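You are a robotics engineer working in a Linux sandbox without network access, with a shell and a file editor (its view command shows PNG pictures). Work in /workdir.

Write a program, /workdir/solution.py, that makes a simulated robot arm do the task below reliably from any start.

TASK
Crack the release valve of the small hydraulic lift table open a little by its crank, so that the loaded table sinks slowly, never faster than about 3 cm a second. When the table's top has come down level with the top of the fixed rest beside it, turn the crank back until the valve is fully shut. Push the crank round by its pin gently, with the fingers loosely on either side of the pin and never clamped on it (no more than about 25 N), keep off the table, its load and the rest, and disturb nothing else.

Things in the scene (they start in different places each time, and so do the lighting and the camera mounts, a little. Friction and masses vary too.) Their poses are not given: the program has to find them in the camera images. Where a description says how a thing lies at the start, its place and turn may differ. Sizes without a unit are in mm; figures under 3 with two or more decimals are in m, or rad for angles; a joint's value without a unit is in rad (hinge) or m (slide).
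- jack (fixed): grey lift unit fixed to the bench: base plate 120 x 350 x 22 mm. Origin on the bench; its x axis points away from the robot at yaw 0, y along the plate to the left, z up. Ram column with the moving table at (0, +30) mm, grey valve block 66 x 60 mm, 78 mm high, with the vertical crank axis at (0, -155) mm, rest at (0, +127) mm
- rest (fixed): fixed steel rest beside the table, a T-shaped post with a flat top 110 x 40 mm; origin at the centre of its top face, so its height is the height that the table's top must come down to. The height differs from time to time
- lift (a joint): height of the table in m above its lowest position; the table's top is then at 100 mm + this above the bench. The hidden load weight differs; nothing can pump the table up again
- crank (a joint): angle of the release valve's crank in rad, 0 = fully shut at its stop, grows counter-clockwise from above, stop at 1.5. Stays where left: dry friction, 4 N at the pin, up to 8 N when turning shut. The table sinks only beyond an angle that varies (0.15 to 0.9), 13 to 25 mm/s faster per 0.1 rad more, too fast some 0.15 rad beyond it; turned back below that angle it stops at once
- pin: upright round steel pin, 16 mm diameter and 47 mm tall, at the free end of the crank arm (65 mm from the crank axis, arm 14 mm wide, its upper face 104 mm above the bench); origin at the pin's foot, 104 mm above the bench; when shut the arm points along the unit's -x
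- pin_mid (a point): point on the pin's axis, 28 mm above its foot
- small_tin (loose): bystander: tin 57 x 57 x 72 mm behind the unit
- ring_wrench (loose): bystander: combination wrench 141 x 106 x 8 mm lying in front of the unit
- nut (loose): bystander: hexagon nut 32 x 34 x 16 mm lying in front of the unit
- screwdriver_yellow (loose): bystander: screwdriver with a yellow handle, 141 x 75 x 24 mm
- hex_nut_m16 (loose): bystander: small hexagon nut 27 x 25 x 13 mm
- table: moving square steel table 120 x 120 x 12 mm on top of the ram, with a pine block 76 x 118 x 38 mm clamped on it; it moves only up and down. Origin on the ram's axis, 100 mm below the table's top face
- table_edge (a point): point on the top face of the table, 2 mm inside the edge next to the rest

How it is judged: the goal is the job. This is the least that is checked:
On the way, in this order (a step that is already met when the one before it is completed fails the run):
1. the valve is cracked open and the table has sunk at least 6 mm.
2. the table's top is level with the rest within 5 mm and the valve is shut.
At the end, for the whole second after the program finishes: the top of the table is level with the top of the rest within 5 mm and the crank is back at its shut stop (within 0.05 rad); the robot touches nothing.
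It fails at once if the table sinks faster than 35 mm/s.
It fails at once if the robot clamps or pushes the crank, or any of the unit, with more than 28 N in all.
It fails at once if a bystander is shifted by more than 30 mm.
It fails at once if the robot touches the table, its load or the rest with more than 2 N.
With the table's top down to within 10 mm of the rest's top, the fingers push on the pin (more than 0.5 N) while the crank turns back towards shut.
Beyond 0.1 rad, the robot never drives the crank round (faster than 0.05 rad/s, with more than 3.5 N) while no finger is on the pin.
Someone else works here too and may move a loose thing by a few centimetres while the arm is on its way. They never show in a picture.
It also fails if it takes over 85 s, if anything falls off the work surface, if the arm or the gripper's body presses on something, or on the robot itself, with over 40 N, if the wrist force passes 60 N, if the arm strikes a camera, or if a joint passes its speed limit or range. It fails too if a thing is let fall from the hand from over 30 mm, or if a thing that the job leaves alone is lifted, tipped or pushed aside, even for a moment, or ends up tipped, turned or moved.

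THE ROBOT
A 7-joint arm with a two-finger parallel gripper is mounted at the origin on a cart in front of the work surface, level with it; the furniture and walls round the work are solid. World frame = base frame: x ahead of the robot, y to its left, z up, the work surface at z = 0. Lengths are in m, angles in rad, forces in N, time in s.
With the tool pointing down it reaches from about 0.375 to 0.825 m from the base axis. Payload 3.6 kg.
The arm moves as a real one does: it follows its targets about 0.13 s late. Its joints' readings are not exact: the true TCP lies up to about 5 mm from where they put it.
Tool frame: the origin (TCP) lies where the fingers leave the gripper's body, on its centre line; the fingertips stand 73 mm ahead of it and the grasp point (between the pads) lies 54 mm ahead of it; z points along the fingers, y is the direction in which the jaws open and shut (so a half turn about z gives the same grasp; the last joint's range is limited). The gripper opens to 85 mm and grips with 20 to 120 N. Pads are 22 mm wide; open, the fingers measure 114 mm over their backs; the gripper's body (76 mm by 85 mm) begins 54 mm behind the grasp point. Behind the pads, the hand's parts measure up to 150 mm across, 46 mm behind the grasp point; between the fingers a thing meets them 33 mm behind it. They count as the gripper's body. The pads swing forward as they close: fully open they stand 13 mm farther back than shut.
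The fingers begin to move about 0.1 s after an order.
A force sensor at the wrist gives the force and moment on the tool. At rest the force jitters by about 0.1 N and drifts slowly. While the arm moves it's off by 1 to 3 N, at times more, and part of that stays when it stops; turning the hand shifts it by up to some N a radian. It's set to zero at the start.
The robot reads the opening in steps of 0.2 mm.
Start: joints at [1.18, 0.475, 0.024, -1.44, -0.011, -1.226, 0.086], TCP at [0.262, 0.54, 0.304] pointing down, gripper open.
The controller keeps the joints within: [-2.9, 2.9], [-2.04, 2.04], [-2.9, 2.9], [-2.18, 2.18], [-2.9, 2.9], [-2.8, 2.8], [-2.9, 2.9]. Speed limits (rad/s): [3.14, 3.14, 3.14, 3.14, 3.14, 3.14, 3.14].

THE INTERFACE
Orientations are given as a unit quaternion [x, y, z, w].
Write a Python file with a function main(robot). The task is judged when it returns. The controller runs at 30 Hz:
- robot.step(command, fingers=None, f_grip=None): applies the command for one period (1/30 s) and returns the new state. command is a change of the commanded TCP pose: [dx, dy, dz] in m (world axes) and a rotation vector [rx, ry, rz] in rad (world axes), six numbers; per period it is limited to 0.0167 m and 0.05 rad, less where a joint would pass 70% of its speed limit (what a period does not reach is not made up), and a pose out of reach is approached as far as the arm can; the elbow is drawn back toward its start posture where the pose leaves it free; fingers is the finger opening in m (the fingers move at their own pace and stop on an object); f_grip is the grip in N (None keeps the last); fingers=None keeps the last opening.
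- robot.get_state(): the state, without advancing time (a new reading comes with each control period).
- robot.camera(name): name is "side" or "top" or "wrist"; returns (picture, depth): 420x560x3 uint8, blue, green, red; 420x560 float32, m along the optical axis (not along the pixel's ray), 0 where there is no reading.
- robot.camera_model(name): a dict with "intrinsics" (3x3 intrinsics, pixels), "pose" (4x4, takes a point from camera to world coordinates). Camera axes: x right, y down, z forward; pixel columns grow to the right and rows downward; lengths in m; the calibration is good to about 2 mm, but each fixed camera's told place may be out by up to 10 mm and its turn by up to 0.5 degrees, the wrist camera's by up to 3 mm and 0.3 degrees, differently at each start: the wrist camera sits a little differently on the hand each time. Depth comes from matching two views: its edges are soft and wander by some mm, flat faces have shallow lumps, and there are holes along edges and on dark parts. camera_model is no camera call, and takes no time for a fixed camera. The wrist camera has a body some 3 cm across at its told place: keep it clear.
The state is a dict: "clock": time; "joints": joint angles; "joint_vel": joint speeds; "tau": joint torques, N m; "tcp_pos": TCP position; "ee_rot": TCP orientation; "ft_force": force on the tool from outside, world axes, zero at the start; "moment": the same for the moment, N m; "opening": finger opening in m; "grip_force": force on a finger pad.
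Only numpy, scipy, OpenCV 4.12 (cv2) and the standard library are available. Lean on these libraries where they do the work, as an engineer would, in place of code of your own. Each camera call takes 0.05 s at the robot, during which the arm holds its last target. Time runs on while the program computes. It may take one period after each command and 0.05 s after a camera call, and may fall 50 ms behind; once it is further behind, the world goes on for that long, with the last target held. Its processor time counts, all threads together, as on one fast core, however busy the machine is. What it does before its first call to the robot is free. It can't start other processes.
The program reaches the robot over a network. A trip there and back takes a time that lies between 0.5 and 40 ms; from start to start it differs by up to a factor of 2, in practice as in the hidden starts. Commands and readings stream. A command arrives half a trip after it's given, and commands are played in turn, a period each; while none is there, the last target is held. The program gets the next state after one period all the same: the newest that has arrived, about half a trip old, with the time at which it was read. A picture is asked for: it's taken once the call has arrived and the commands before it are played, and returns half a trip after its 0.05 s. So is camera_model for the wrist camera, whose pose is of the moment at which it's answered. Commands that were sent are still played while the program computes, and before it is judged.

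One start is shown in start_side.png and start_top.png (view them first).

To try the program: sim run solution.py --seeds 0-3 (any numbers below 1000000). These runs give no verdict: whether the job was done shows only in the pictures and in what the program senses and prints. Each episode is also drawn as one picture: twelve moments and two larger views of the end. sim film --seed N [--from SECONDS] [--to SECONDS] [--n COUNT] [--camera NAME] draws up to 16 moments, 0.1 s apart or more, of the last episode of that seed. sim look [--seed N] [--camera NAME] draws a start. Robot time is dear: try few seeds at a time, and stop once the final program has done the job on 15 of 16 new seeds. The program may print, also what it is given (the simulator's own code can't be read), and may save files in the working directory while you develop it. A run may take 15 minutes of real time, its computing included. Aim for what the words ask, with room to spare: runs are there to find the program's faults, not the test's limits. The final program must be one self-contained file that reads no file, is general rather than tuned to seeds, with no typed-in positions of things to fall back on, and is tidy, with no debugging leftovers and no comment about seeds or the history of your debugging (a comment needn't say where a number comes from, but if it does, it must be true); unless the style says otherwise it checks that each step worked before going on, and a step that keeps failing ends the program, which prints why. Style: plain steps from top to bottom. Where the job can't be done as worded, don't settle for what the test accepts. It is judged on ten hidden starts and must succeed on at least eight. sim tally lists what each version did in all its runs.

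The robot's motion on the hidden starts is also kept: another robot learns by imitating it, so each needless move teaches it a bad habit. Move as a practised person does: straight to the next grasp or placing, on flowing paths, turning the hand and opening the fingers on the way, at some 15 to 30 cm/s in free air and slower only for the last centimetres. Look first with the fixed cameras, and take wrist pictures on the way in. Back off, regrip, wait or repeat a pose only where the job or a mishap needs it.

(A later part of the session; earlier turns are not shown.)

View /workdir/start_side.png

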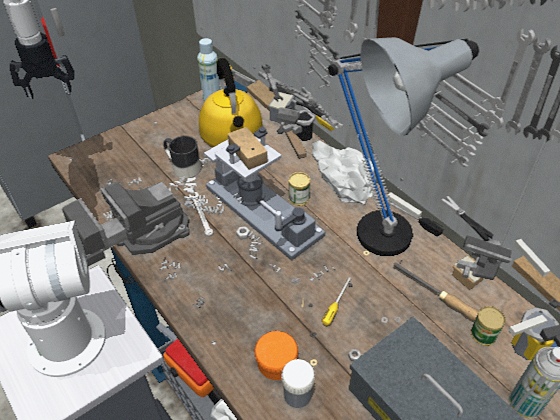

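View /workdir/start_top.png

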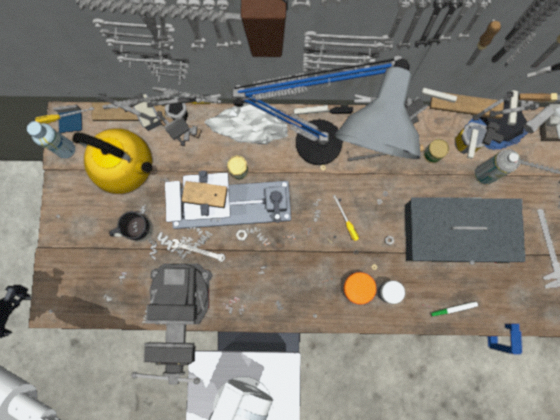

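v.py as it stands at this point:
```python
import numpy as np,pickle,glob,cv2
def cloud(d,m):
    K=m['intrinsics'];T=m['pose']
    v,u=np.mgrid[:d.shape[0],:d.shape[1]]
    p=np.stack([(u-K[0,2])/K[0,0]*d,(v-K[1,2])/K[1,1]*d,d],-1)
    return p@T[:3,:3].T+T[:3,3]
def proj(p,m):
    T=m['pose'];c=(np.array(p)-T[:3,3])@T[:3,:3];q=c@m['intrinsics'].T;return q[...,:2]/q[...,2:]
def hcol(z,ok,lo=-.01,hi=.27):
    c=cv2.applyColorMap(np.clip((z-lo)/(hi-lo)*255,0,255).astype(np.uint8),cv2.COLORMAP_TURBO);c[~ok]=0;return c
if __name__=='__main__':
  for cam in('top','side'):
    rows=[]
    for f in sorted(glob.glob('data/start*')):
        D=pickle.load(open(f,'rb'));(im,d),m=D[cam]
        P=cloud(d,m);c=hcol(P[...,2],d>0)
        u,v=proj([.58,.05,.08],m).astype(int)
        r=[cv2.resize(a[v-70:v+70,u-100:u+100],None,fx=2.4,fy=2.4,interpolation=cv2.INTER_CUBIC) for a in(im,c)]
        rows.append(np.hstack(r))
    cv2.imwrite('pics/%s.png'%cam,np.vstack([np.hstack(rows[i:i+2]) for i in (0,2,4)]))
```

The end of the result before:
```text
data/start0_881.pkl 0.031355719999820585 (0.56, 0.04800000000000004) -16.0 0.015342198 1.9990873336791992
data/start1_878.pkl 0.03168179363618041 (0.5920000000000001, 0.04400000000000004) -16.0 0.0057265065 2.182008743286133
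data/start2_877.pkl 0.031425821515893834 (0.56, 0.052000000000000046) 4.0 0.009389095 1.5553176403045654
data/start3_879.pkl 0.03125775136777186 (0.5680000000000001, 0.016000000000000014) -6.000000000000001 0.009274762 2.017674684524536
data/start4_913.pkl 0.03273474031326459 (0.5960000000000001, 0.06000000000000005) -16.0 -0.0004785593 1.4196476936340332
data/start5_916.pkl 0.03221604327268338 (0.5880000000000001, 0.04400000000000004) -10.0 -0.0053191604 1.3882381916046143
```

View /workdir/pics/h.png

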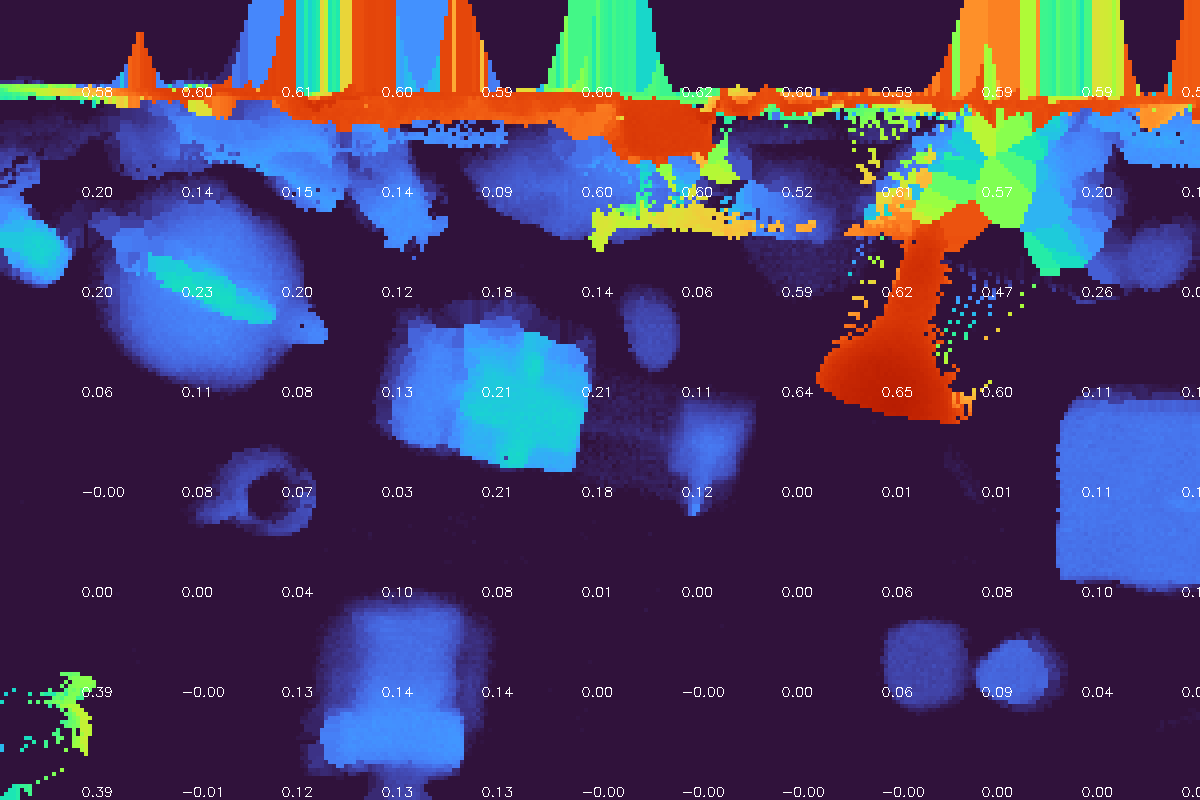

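```bash
cd /workdir; cat > ex1.py <<'E'
import numpy as np, pickle, time, os, cv2
from scipy import ndimage
from scipy.spatial.transform import Rotation as Rot
E
sed -n '2,6p' v.py >> ex1.py; sed -n '/^CELL/,/^    return best/p' co.py | sed 's/-60,61,2/-30,31,3/' >> ex1.py; cat >> ex1.py <<'E'
def down(yaw): return Rot.from_euler('z',yaw)*Rot.from_euler('x',np.pi)
def main(robot):
    log=[]
    def snap(n,k=1):
        for _ in range(k):
            t=robot.get_state()['clock'];im=robot.camera(n);m=robot.camera_model(n);log.append((n,im,m,robot.get_state()))
    snap('top',3);snap('side',3)
    (im,d),m=log[0][1:3]
    _,x,y,yaw=find(hmap(cloud(d,m),d>0));print(x,y,yaw)
    U=lambda a,b,z:np.array([x+np.cos(yaw)*a-np.sin(yaw)*b,y+np.sin(yaw)*a+np.cos(yaw)*b,z])
    s=robot.get_state();c=[s['tcp_pos'].copy(),Rot.from_quat(s['ee_rot'])]
    def go(p,R,T,f=None):
        p0,R0=c;rv=(R*R0.inv()).as_rotvec();n=int(T*30);a=0
        for i in range(1,n+1):
            b=.5-.5*np.cos(np.pi*i/n);s=robot.step(np.r_[(p-p0)*(b-a),rv*(b-a)],fingers=f);a=b
        c[:]=p,R
        for i in range(10): s=robot.step(np.zeros(6))
        print(round(s['clock'],2),s['tcp_pos']-p,(Rot.from_quat(s['ee_rot'])*R.inv()).as_rotvec().round(4),s['joints'].round(2),s['ft_force'].round(2),s['opening'])
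    go(U(-.12,.25,.31),down(yaw+.9),1.5);snap('wrist',2)
    go(U(-.10,.16,.31),down(yaw+.5),1.);snap('wrist',2)
    go(U(-.11,.08,.30),down(yaw+.2),1.);snap('wrist',2)
    go(U(-.09,-.08,.29),down(yaw),1.2,.04);snap('wrist',2)
    go(U(-.065,-.155,.25),down(yaw),1.,.03);snap('wrist',2);snap('top',4);snap('side',4)
    go(U(-.033,-.21,.25),down(yaw+1.05),1.5,.02);snap('wrist',1);snap('top',2);snap('side',2)
    print([round(l[3]['clock'],3) for l in log])
    pickle.dump((log,(x,y,yaw)),open('data/ex_%.3f_%.3f.pkl'%(x,y),'wb'))
E
sim run ex1.py --seeds 0,2; ls data pics
```

```text
seed 0: ran (13.13 s, 0.38 s of it while the program computed)
  peaks (forces smoothed over 0.04 s; joint_speed as a share of its limit): {'wrist_N': 1.77, 'joint_speed': 0.36}
  printed:
    0.5880000000000001 0.04400000000000004 -0.3141592653589793
    2.62 [0.00125724 0.00015249 0.00392051] [ 0.0013 -0.0076 -0.0012] [ 0.65  0.56 -0.08 -1.28  0.04 -1.29 -0.02] [ 0.62 -0.38 -0.48] 0.085314
    4.14 [ 0.00143331 -0.00023058  0.00379037] [-0.0023 -0.0061 -0.0031] [ 0.57  0.48 -0.14 -1.43  0.06 -1.24  0.24] [ 0.6  -0.53 -0.33] 0.085314
    5.65 [ 0.00153744 -0.00052677  0.00382215] [-0.0041 -0.0055 -0.0034] [ 0.51  0.38 -0.18 -1.6   0.07 -1.16  0.44] [ 0.64 -0.83 -0.13] 0.085314
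    7.37 [0.00126175 0.00025463 0.00383581] [-0.005  -0.0046 -0.0014] [ 0.27  0.3  -0.22 -1.75  0.07 -1.09  0.34] [ 0.96 -0.94 -0.28] 0.040006
    8.88 [0.00150737 0.00039959 0.00322312] [-0.0047 -0.0042 -0.0013] [ 0.07  0.35 -0.19 -1.8   0.07 -1.    0.17] [ 0.83 -1.06 -0.33] 0.029884
    11.45 [ 0.00102266 -0.00018786  0.00423319] [ 0.0004 -0.0083 -0.0006] [-0.21  0.36  0.02 -1.76 -0.01 -1.01 -0.93] [-0.   -0.07 -0.58] 0.020003
    [0.058, 0.133, 0.2, 0.275, 0.342, 0.408, 2.717, 2.808, 4.233, 4.317, 5.742, 5.833, 7.458, 7.55, 8.967, 9.058, 9.133, 9.2, 9.267, 9.342, 9.408, 9.483, 9.55, 9.617, 11.542, 11.608, 11.683, 11.75, 11.825]
seed 2: ran (13.27 s, 0.33 s of it while the program computed)
  peaks (forces smoothed over 0.04 s; joint_speed as a share of its limit): {'wrist_N': 1.68, 'joint_speed': 0.37}
  printed:
    0.56 0.04800000000000004 -0.2617993877991494
    2.6 [1.22331229e-03 2.66256964e-05 3.86988872e-03] [ 0.0017 -0.0071 -0.0015] [ 0.7   0.49 -0.1  -1.4   0.05 -1.25 -0.04] [-0.12 -0.31 -0.34] 0.085314
    4.13 [ 0.0014958  -0.00030498  0.00379856] [-0.0018 -0.0063 -0.0034] [ 0.62  0.42 -0.16 -1.52  0.07 -1.2   0.21] [-0.11 -0.4   0.09] 0.085314
    5.67 [ 0.00156929 -0.00060707  0.00382206] [-0.0038 -0.0057 -0.0037] [ 0.56  0.33 -0.2  -1.69  0.06 -1.13  0.41] [-0.37 -0.37 -0.18] 0.085314
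    7.4 [0.0012483  0.00022964 0.00382798] [-0.0046 -0.0048 -0.0015] [ 0.3   0.26 -0.25 -1.81  0.07 -1.08  0.29] [-0.76 -0.02  0.02] 0.040006
    8.93 [0.00150218 0.00039564 0.00322305] [-0.0043 -0.0045 -0.0015] [ 0.09  0.32 -0.21 -1.84  0.08 -0.98  0.11] [ 0.01 -0.29 -0.19] 0.029884
    11.56 [0.00107057 0.00010697 0.00416778] [ 0.0014 -0.0083 -0.0007] [-0.2   0.33 -0.01 -1.8   0.01 -1.   -1.  ] [-0.17 -0.32 -0.13] 0.020003
    [0.067, 0.142, 0.217, 0.283, 0.358, 0.433, 2.7, 2.8, 4.233, 4.333, 5.767, 5.867, 7.5, 7.6, 9.033, 9.133, 9.208, 9.275, 9.35, 9.425, 9.5, 9.575, 9.65, 9.725, 11.658, 11.733, 11.808, 11.883, 11.958]
seed 0 drawn, picture: /workdir/pics/film_8_0.png
seed 2 drawn, picture: /workdir/pics/film_8_2.png
2 run
data:
ex_0.560_0.048.pkl
ex_0.588_0.044.pkl
start0_881.pkl
start1_878.pkl
start2_877.pkl
start3_879.pkl
start4_913.pkl
start5_916.pkl

pics:
film_8_0.png
film_8_2.png
h.png
side.png
top.png
```

```bash
cd /workdir; cat > v2.py <<'E'
from v import *
log,u=pickle.load(open('data/ex_0.588_0.044.pkl','rb'))
rows=[]
for i in (6,8,10,12,14,24):
    n,(im,d),m,s=log[i];P=cloud(d,m);rows.append(np.hstack([im,hcol(P[...,2],d>0)]))
cv2.imwrite('pics/w.png',np.vstack([np.hstack(rows[i:i+2]) for i in (0,2,4)]))
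rows=[]
for i in (16,20,25,27):
    n,(im,d),m,s=log[i];rows.append(cv2.resize(im[60:330,80:440],None,fx=2,fy=2))
cv2.imwrite('pics/f.png',np.vstack([np.hstack(rows[i:i+2]) for i in (0,2)]))
E
python3 v2.py
```

View /workdir/pics/w.png

View /workdir/pics/f.png

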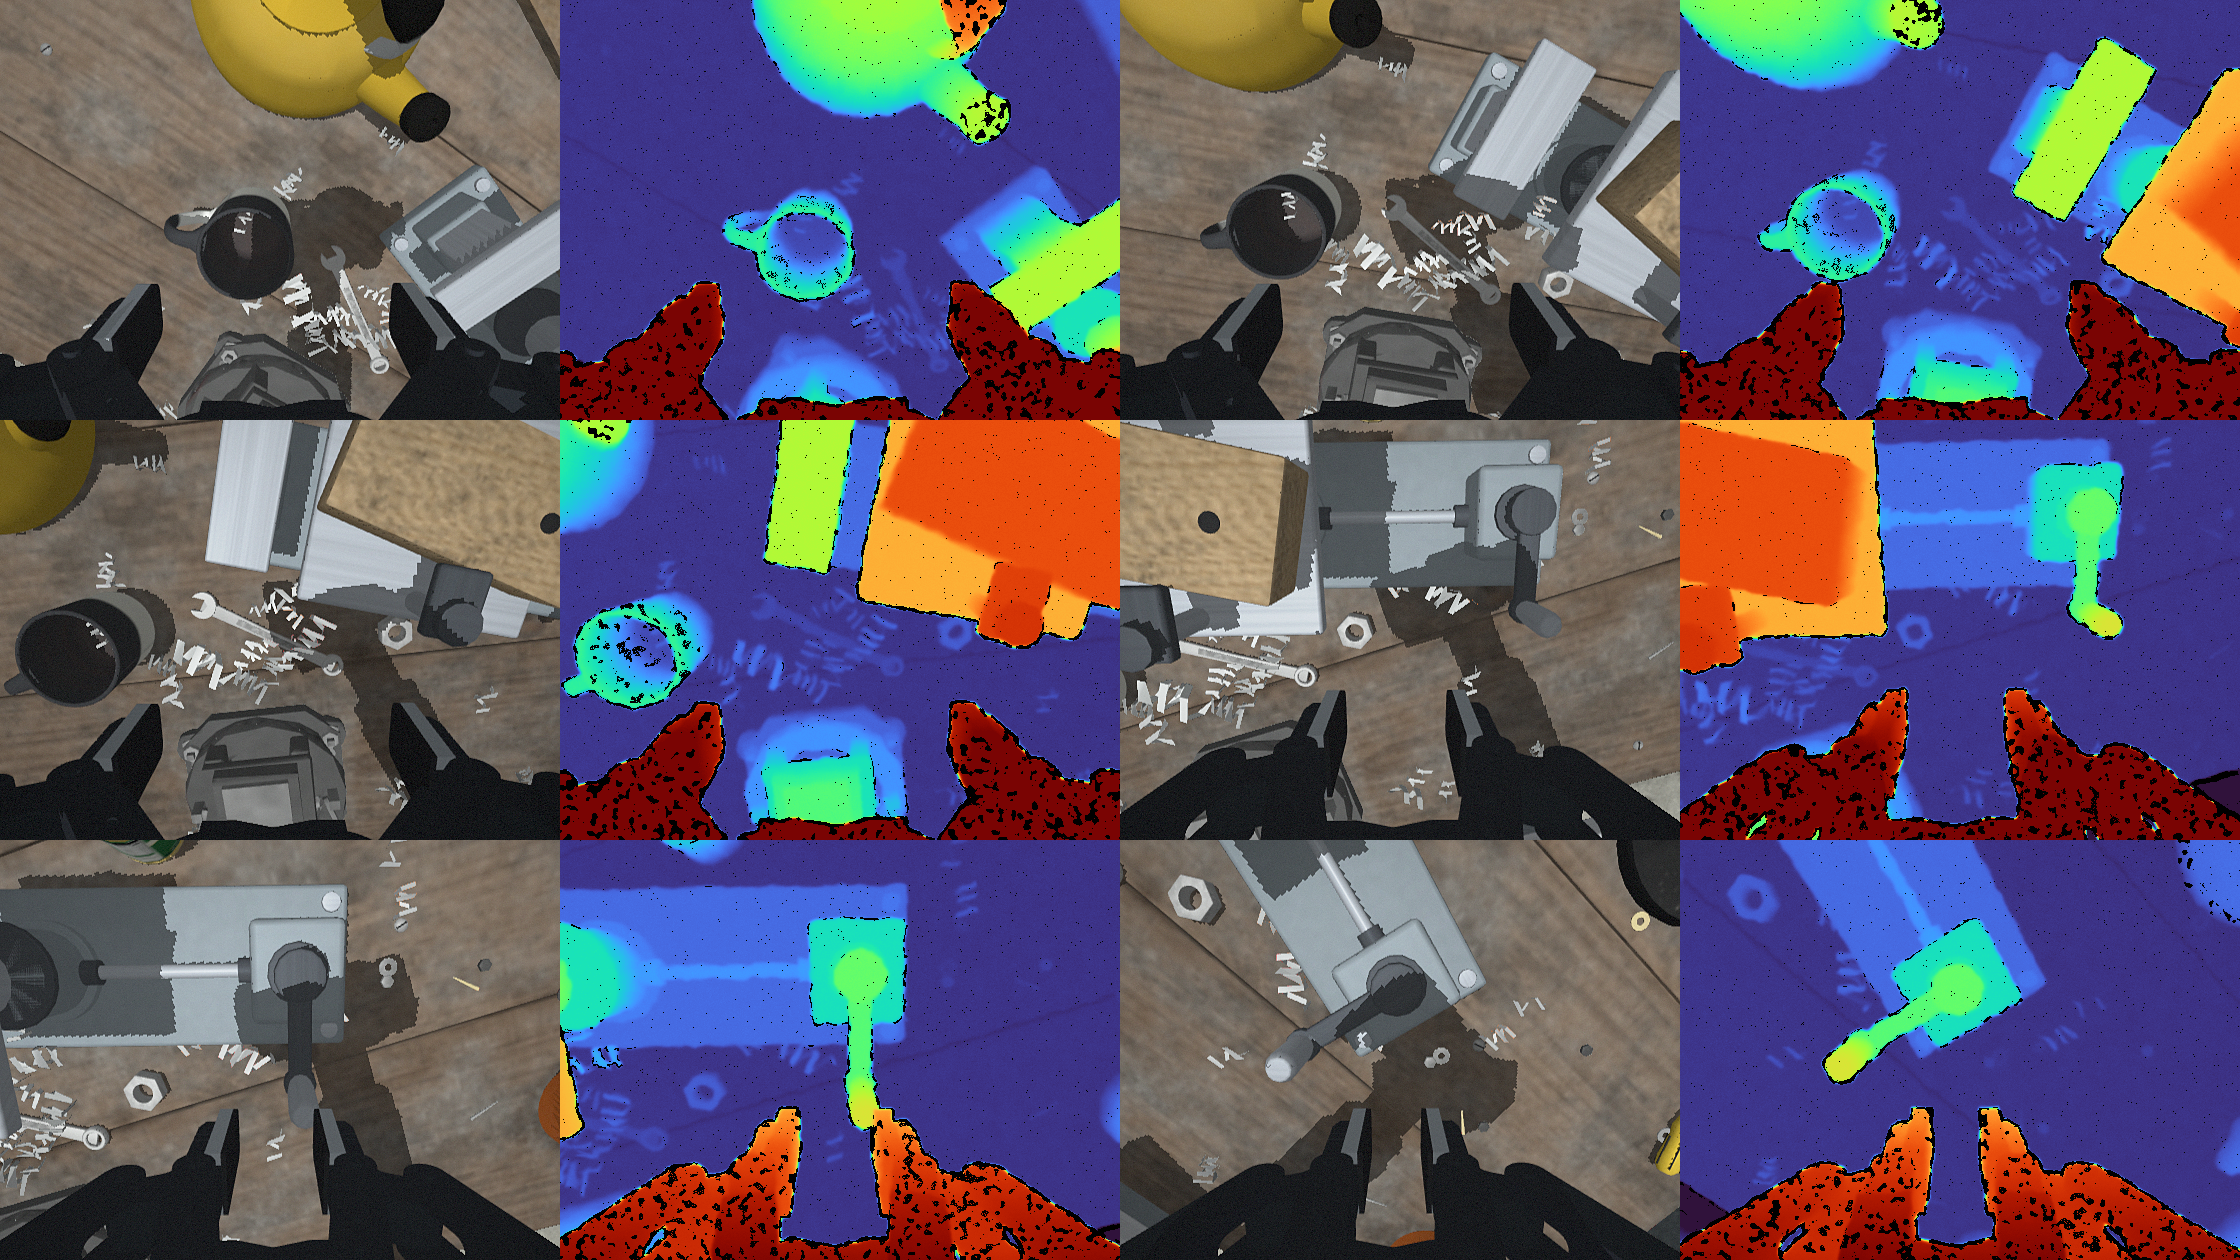

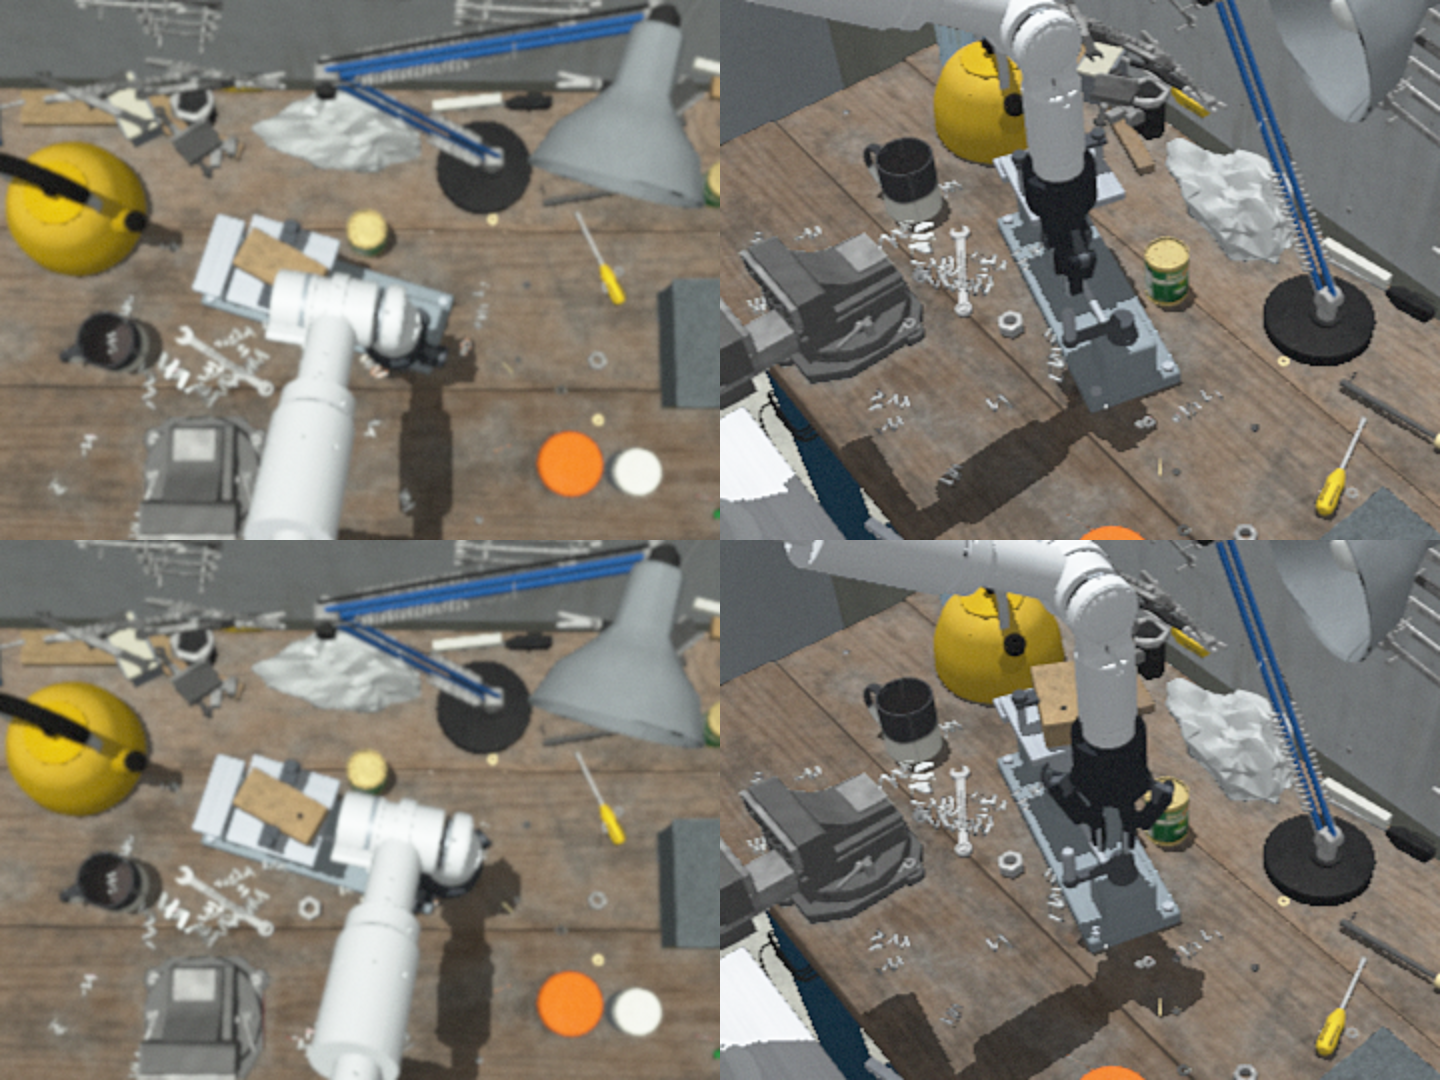

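```bash
cd /workdir; cat > v3.py <<'E'
from v import *
log,u=pickle.load(open('data/ex_0.588_0.044.pkl','rb'))
def dv(a,s=.01): return cv2.applyColorMap(np.clip((a/s+1)*127,0,255).astype(np.uint8),cv2.COLORMAP_JET)
rows=[]
for a,b,c in((0,1,16),(3,4,20)):
    Z=[cloud(log[i][1][1],log[i][2])[...,2] for i in (a,b,c)]
    rows.append(np.hstack([dv(Z[0]-np.median(Z[0][200:300,250:400])),dv(Z[1]-Z[0]),dv(Z[2]-Z[0])]))
    d=(Z[1]-Z[0])[250:300,250:340];d=d[abs(d)<.05];print(d.mean(),d.std())
    g=log[a][1][0].astype(float)-log[b][1][0];print(g.mean(),g.std())
    g=log[a][1][0].astype(float)-log[c][1][0];print(np.median(g),np.median(abs(g)))
Z=[cloud(log[i][1][1],log[i][2])[...,2] for i in (10,11,14)]
rows.append(np.hstack([dv(Z[0]-np.median(Z[0][20:120,220:270]),.003),dv(Z[1]-Z[0],.003),dv(Z[2]-np.median(Z[2][:,400:500]),.003)]))
cv2.imwrite('pics/n.png',np.vstack(rows))
for i in (6,8,10,12,14,24):
    d=log[i][1][1];z=cloud(d,log[i][2])[...,2][d>0]
    h,e=np.histogram(z,np.arange(-.02,.26,.001));from scipy.signal import find_peaks
    print(i,[(round(float(np.median(z[abs(z-e[k]-.0005)<.003]))*1000,1),int(h[k])) for k in find_peaks(h,height=300,distance=6,prominence=300)[0]])
E
python3 v3.py
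```

View /workdir/pics/n.png

```text
0.00014696297861279594 0.005579552137954178
-0.0014044784580498867 2.9444833906597436
3.0 4.0
-0.0004367741399854622 0.003617213395920238
-0.0003713151927437642 3.599092049523864
2.0 3.0
6 [(3.5, 55069), (25.3, 1618), (42.7, 916), (82.8, 1262), (117.5, 863), (127.0, 781), (136.0, 2925)]
8 [(3.9, 40607), (25.4, 1646), (42.8, 1260), (83.2, 1059), (136.4, 5160), (182.3, 4763), (220.0, 942)]
10 [(3.8, 30528), (25.6, 2020), (42.8, 1424), (83.4, 684), (105.3, 1165), (136.6, 4525), (182.4, 5852), (220.2, 14813), (227.0, 917), (234.0, 670)]
12 [(3.5, 37297), (25.7, 9202), (43.1, 596), (81.1, 1471), (107.7, 664), (182.7, 4828), (220.6, 12830), (227.4, 1025), (234.5, 766)]
14 [(3.2, 49063), (25.3, 13606), (42.6, 716), (81.3, 2289), (110.5, 974), (239.5, 1863)]
24 [(3.1, 51559), (25.1, 8432), (42.2, 465), (80.5, 2371), (110.3, 1016), (221.4, 427), (240.4, 1858)]
```

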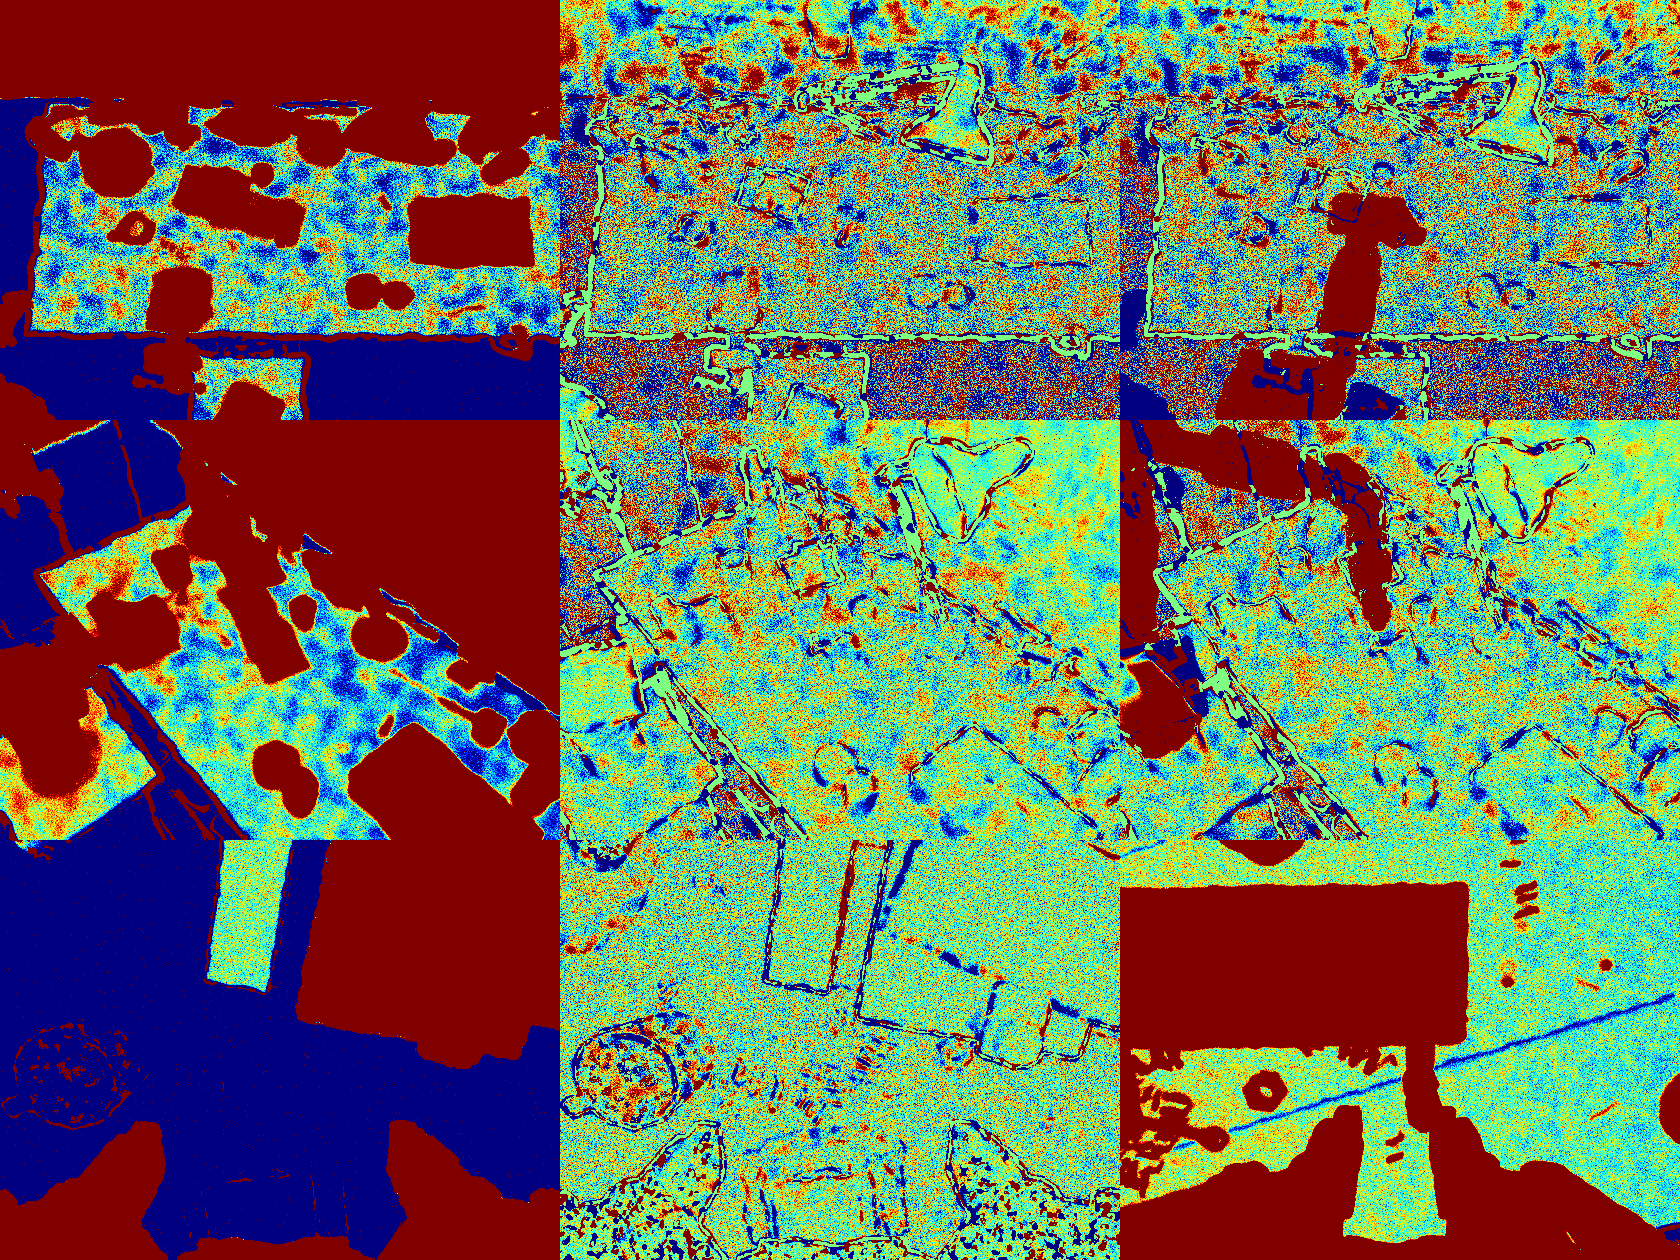

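```bash
cd /workdir; cat > v4.py <<'E'
from v import *
log,u=pickle.load(open('data/ex_0.588_0.044.pkl','rb'))
ims=[]
for ax in((1,0),(0,2),(1,2)):
    c=np.full((600,600,3),255,np.uint8)
    for i in (25,27):
        (im,d),m=log[i][1:3];P=cloud(d,m);ok=(d>0)&(P[...,2]>.2)&(P[...,0]<.74)&(P[...,0]>.1)&(P[...,1]<.1)
        p=P[ok];lo=np.array([.15,-.5,.15])
        q=((p-lo)*900).astype(int);a=q[:,ax[0]];b=599-q[:,ax[1]];k=(a>=0)&(a<600)&(b>=0)&(b<600)
        col=hcol(p[:,3-sum(ax)][:,None]-lo[3-sum(ax)],np.ones((len(p),1),bool),0,.6)[:,0]
        c[b[k],a[k]]=col[k]
    for t in np.arange(-.5,.9,.1):
        a=int((t-lo[ax[0]])*900);b=599-int((t-lo[ax[1]])*900)
        cv2.line(c,(a,0),(a,599),(200,200,200));cv2.line(c,(0,b),(599,b),(200,200,200))
        cv2.putText(c,'%s%.1f'%('xyz'[ax[0]],t),(a,590),0,.4,0);cv2.putText(c,'%s%.1f'%('xyz'[ax[1]],t),(0,b),0,.4,0)
    ims.append(c)
cv2.imwrite('pics/l.png',np.hstack(ims));print(log[25][3]['tcp_pos'])
for f in sorted(glob.glob('data/start*')):
    D=pickle.load(open(f,'rb'));(im,d),m=D['top'];P=cloud(d,m);p=P[(d>0)&(P[...,2]>.4)&(P[...,0]<.68)&(P[...,0]>.5)&(P[...,1]<0)]
    print(np.percentile(p,[1,99],axis=0).round(3).ravel())
E
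python3 v4.py
```

View /workdir/pics/l.png

View /workdir/pics/film_8_2.png

```text
[ 0.4929496  -0.14577815  0.25393335]
[ 0.583 -0.361  0.471  0.677 -0.221  0.658]
[ 0.583 -0.357  0.472  0.678 -0.218  0.653]
[ 0.57  -0.349  0.476  0.678 -0.208  0.65 ]
[ 0.579 -0.367  0.471  0.678 -0.222  0.655]
[ 0.569 -0.364  0.467  0.678 -0.218  0.643]
[ 0.578 -0.364  0.453  0.678 -0.226  0.643]
```

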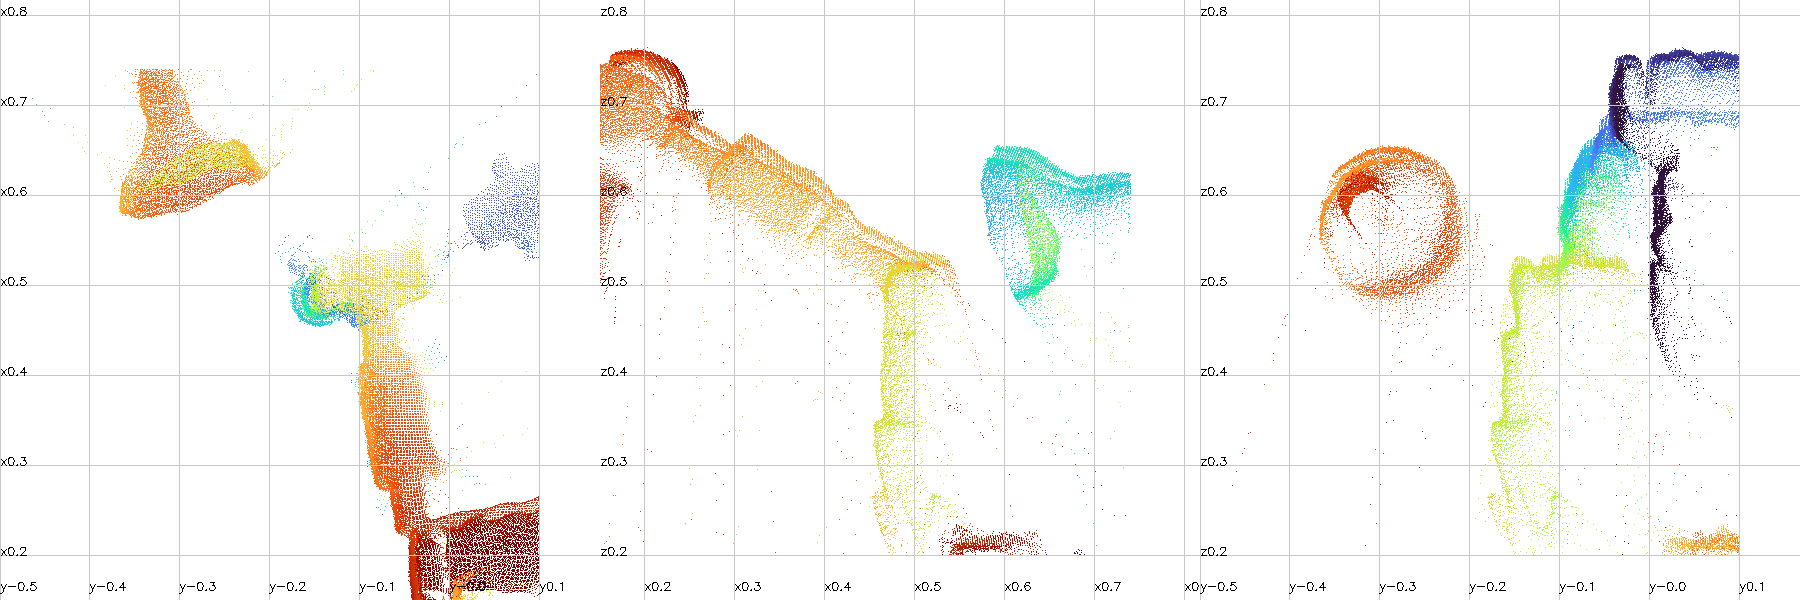

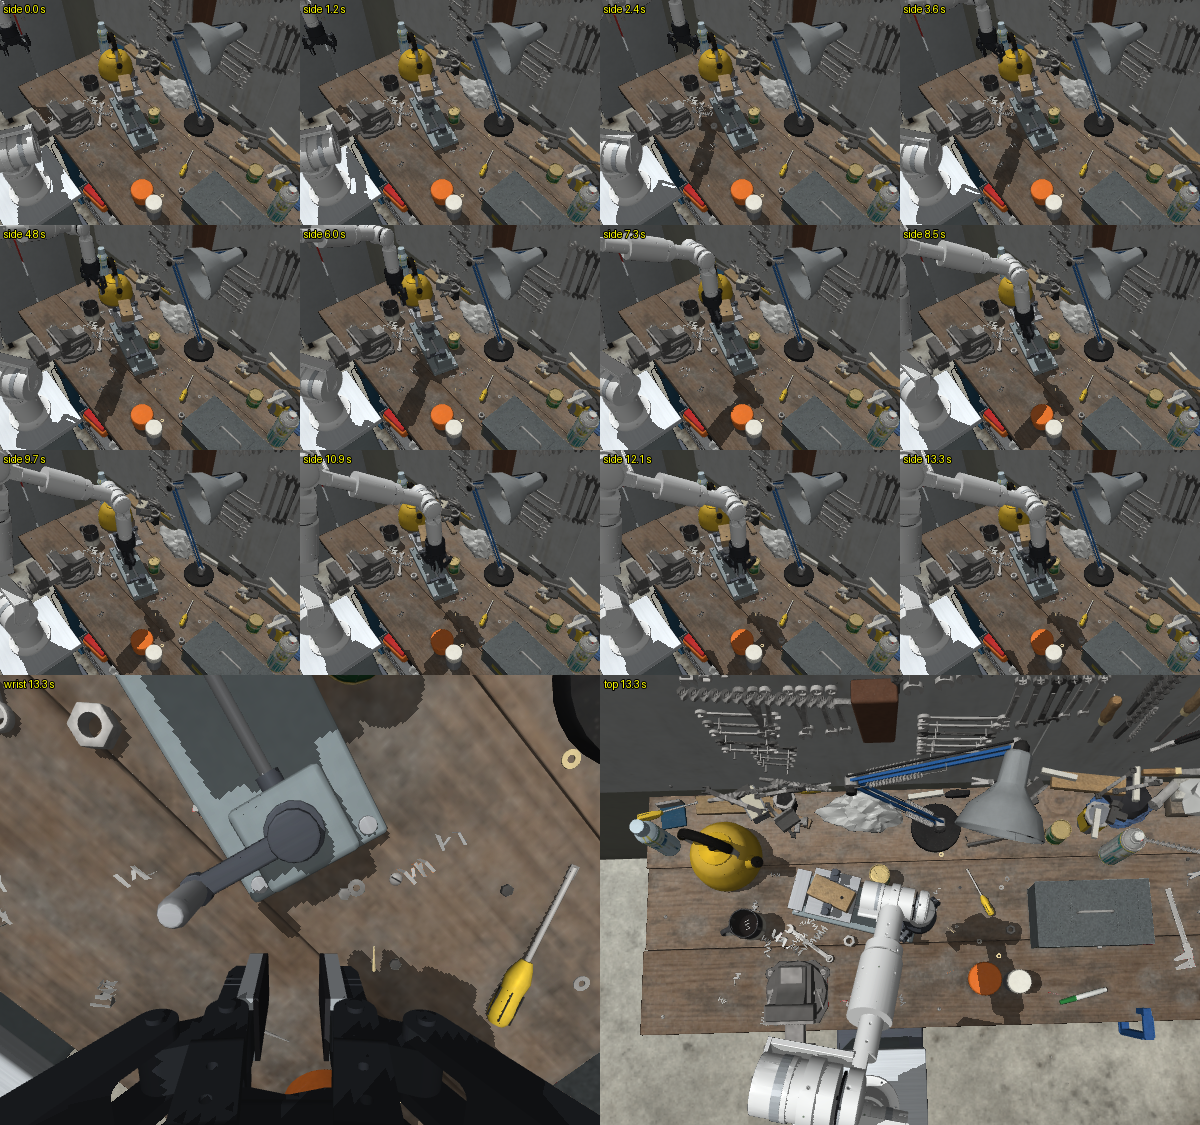

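```bash
cd /workdir; cat > v5.py <<'E'
from v import *
from scipy.spatial.transform import Rotation as Rot
np.set_printoptions(precision=4,suppress=True)
for f in glob.glob('data/ex_*'):
  log,u=pickle.load(open(f,'rb'))
  for i in (0,2,5): print(log[i][3]['clock'],log[i][3]['tcp_pos'],log[i][3]['ee_rot'])
  out=[]
  for i in (12,14,24):
    n,(im,d),m,s=log[i];R=Rot.from_quat(s['ee_rot']).as_matrix()
    print(R.T@(m['pose'][:3,3]-s['tcp_pos']))
    P=cloud(d,m)[d>0];Q=(P-s['tcp_pos'])@R
    q=Q[(Q[:,2]>.045)&(Q[:,2]<.085)&(abs(Q[:,0])<.02)&(abs(Q[:,1])<.05)]
    L,Rr=q[q[:,1]<0],q[q[:,1]>0]
    print(' fingers',s['opening'],np.median(L,0),np.median(Rr,0),np.percentile(L[:,1],85),np.percentile(Rr[:,1],15),np.percentile(q[:,2],98))
    c=np.zeros((400,800,3),np.uint8)
    for p in Q[(Q[:,2]<.09)&(Q[:,2]>.03)&(abs(Q[:,1])<.049)&(abs(Q[:,0])<.049)]:
        c[int(200+p[0]*4000),int(200+p[1]*4000)]=255;c[int(p[2]*4000),int(600+p[1]*4000)]=255
    c[:,200]=c[:,600]=(0,0,255);c[200,:400]=(0,0,255)
    x,y,yaw=u;Ru=Rot.from_euler('z',yaw).as_matrix();U=(P-[x,y,0])@Ru
    k=(abs(U[:,0]+.025)<.074)&(abs(U[:,1]+.155)<.074)&(U[:,2]<.17);p=U[k];p=p[np.argsort(p[:,2])]
    e=np.zeros((400,800,3),np.uint8);col=hcol(p[:,2:],np.ones((len(p),1),bool),.07,.16)[:,0]
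    a=(200-(p[:,0]+.025)*2600).astype(int);b=(200-(p[:,1]+.155)*2600).astype(int)
    e[a,b]=col;e[np.clip(399-(p[:,2]-.02)*2600,0,399).astype(int),400+a]=col
    out.append(np.hstack([c,cv2.dilate(e,np.ones((2,2)))]))
cv2.imwrite('pics/c.png',np.vstack(out))
E
python3 v5.py
```

View /workdir/pics/c.png

```text
0.0667 [0.2605 0.5396 0.3   ] [ 0.8472  0.5312 -0.0039  0.0002]
0.2167 [0.2604 0.5396 0.3   ] [ 0.8472  0.5312 -0.0039  0.0001]
0.4333 [0.2605 0.5396 0.3   ] [ 0.8472  0.5312 -0.0039  0.0001]
[ 0.0697  0.0029 -0.0713]
 fingers 0.040006 [ 0.0046 -0.0221  0.0541] [0.0052 0.0242 0.0543] -0.01948221601459786 0.02065186607470833 0.07641972991301688
[ 0.0697  0.0029 -0.0713]
 fingers 0.029884 [ 0.0048 -0.0173  0.0541] [0.0067 0.0194 0.0538] -0.014533637489691791 0.015959959701319817 0.0779621124308522
[ 0.0697  0.0029 -0.0713]
 fingers 0.020003 [ 0.0053 -0.0142  0.0551] [0.005  0.0158 0.0547] -0.010136743481571389 0.011159364357865631 0.08130538819855788
0.0583 [0.2604 0.5396 0.3   ] [ 0.8472  0.5312 -0.0039  0.0002]
0.2 [0.2605 0.5396 0.3   ] [ 0.8472  0.5312 -0.0039  0.0001]
0.4083 [0.2605 0.5396 0.3   ] [ 0.8472  0.5312 -0.0039  0.0002]
[ 0.0697  0.0029 -0.0713]
 fingers 0.040006 [ 0.0057 -0.0212  0.0528] [0.0062 0.0232 0.0537] -0.018883066657864045 0.02112057170812874 0.07760424296827362
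[ 0.0697  0.0029 -0.0713]
 fingers 0.029884 [ 0.006  -0.0173  0.0538] [0.006  0.0189 0.0548] -0.01401534718225058 0.01629766626609882 0.07896186469546419
[ 0.0697  0.0029 -0.0713]
 fingers 0.020003 [ 0.0058 -0.013   0.0542] [0.006  0.0163 0.0538] -0.009236608014739064 0.011770887544795028 0.07683239796289285
```

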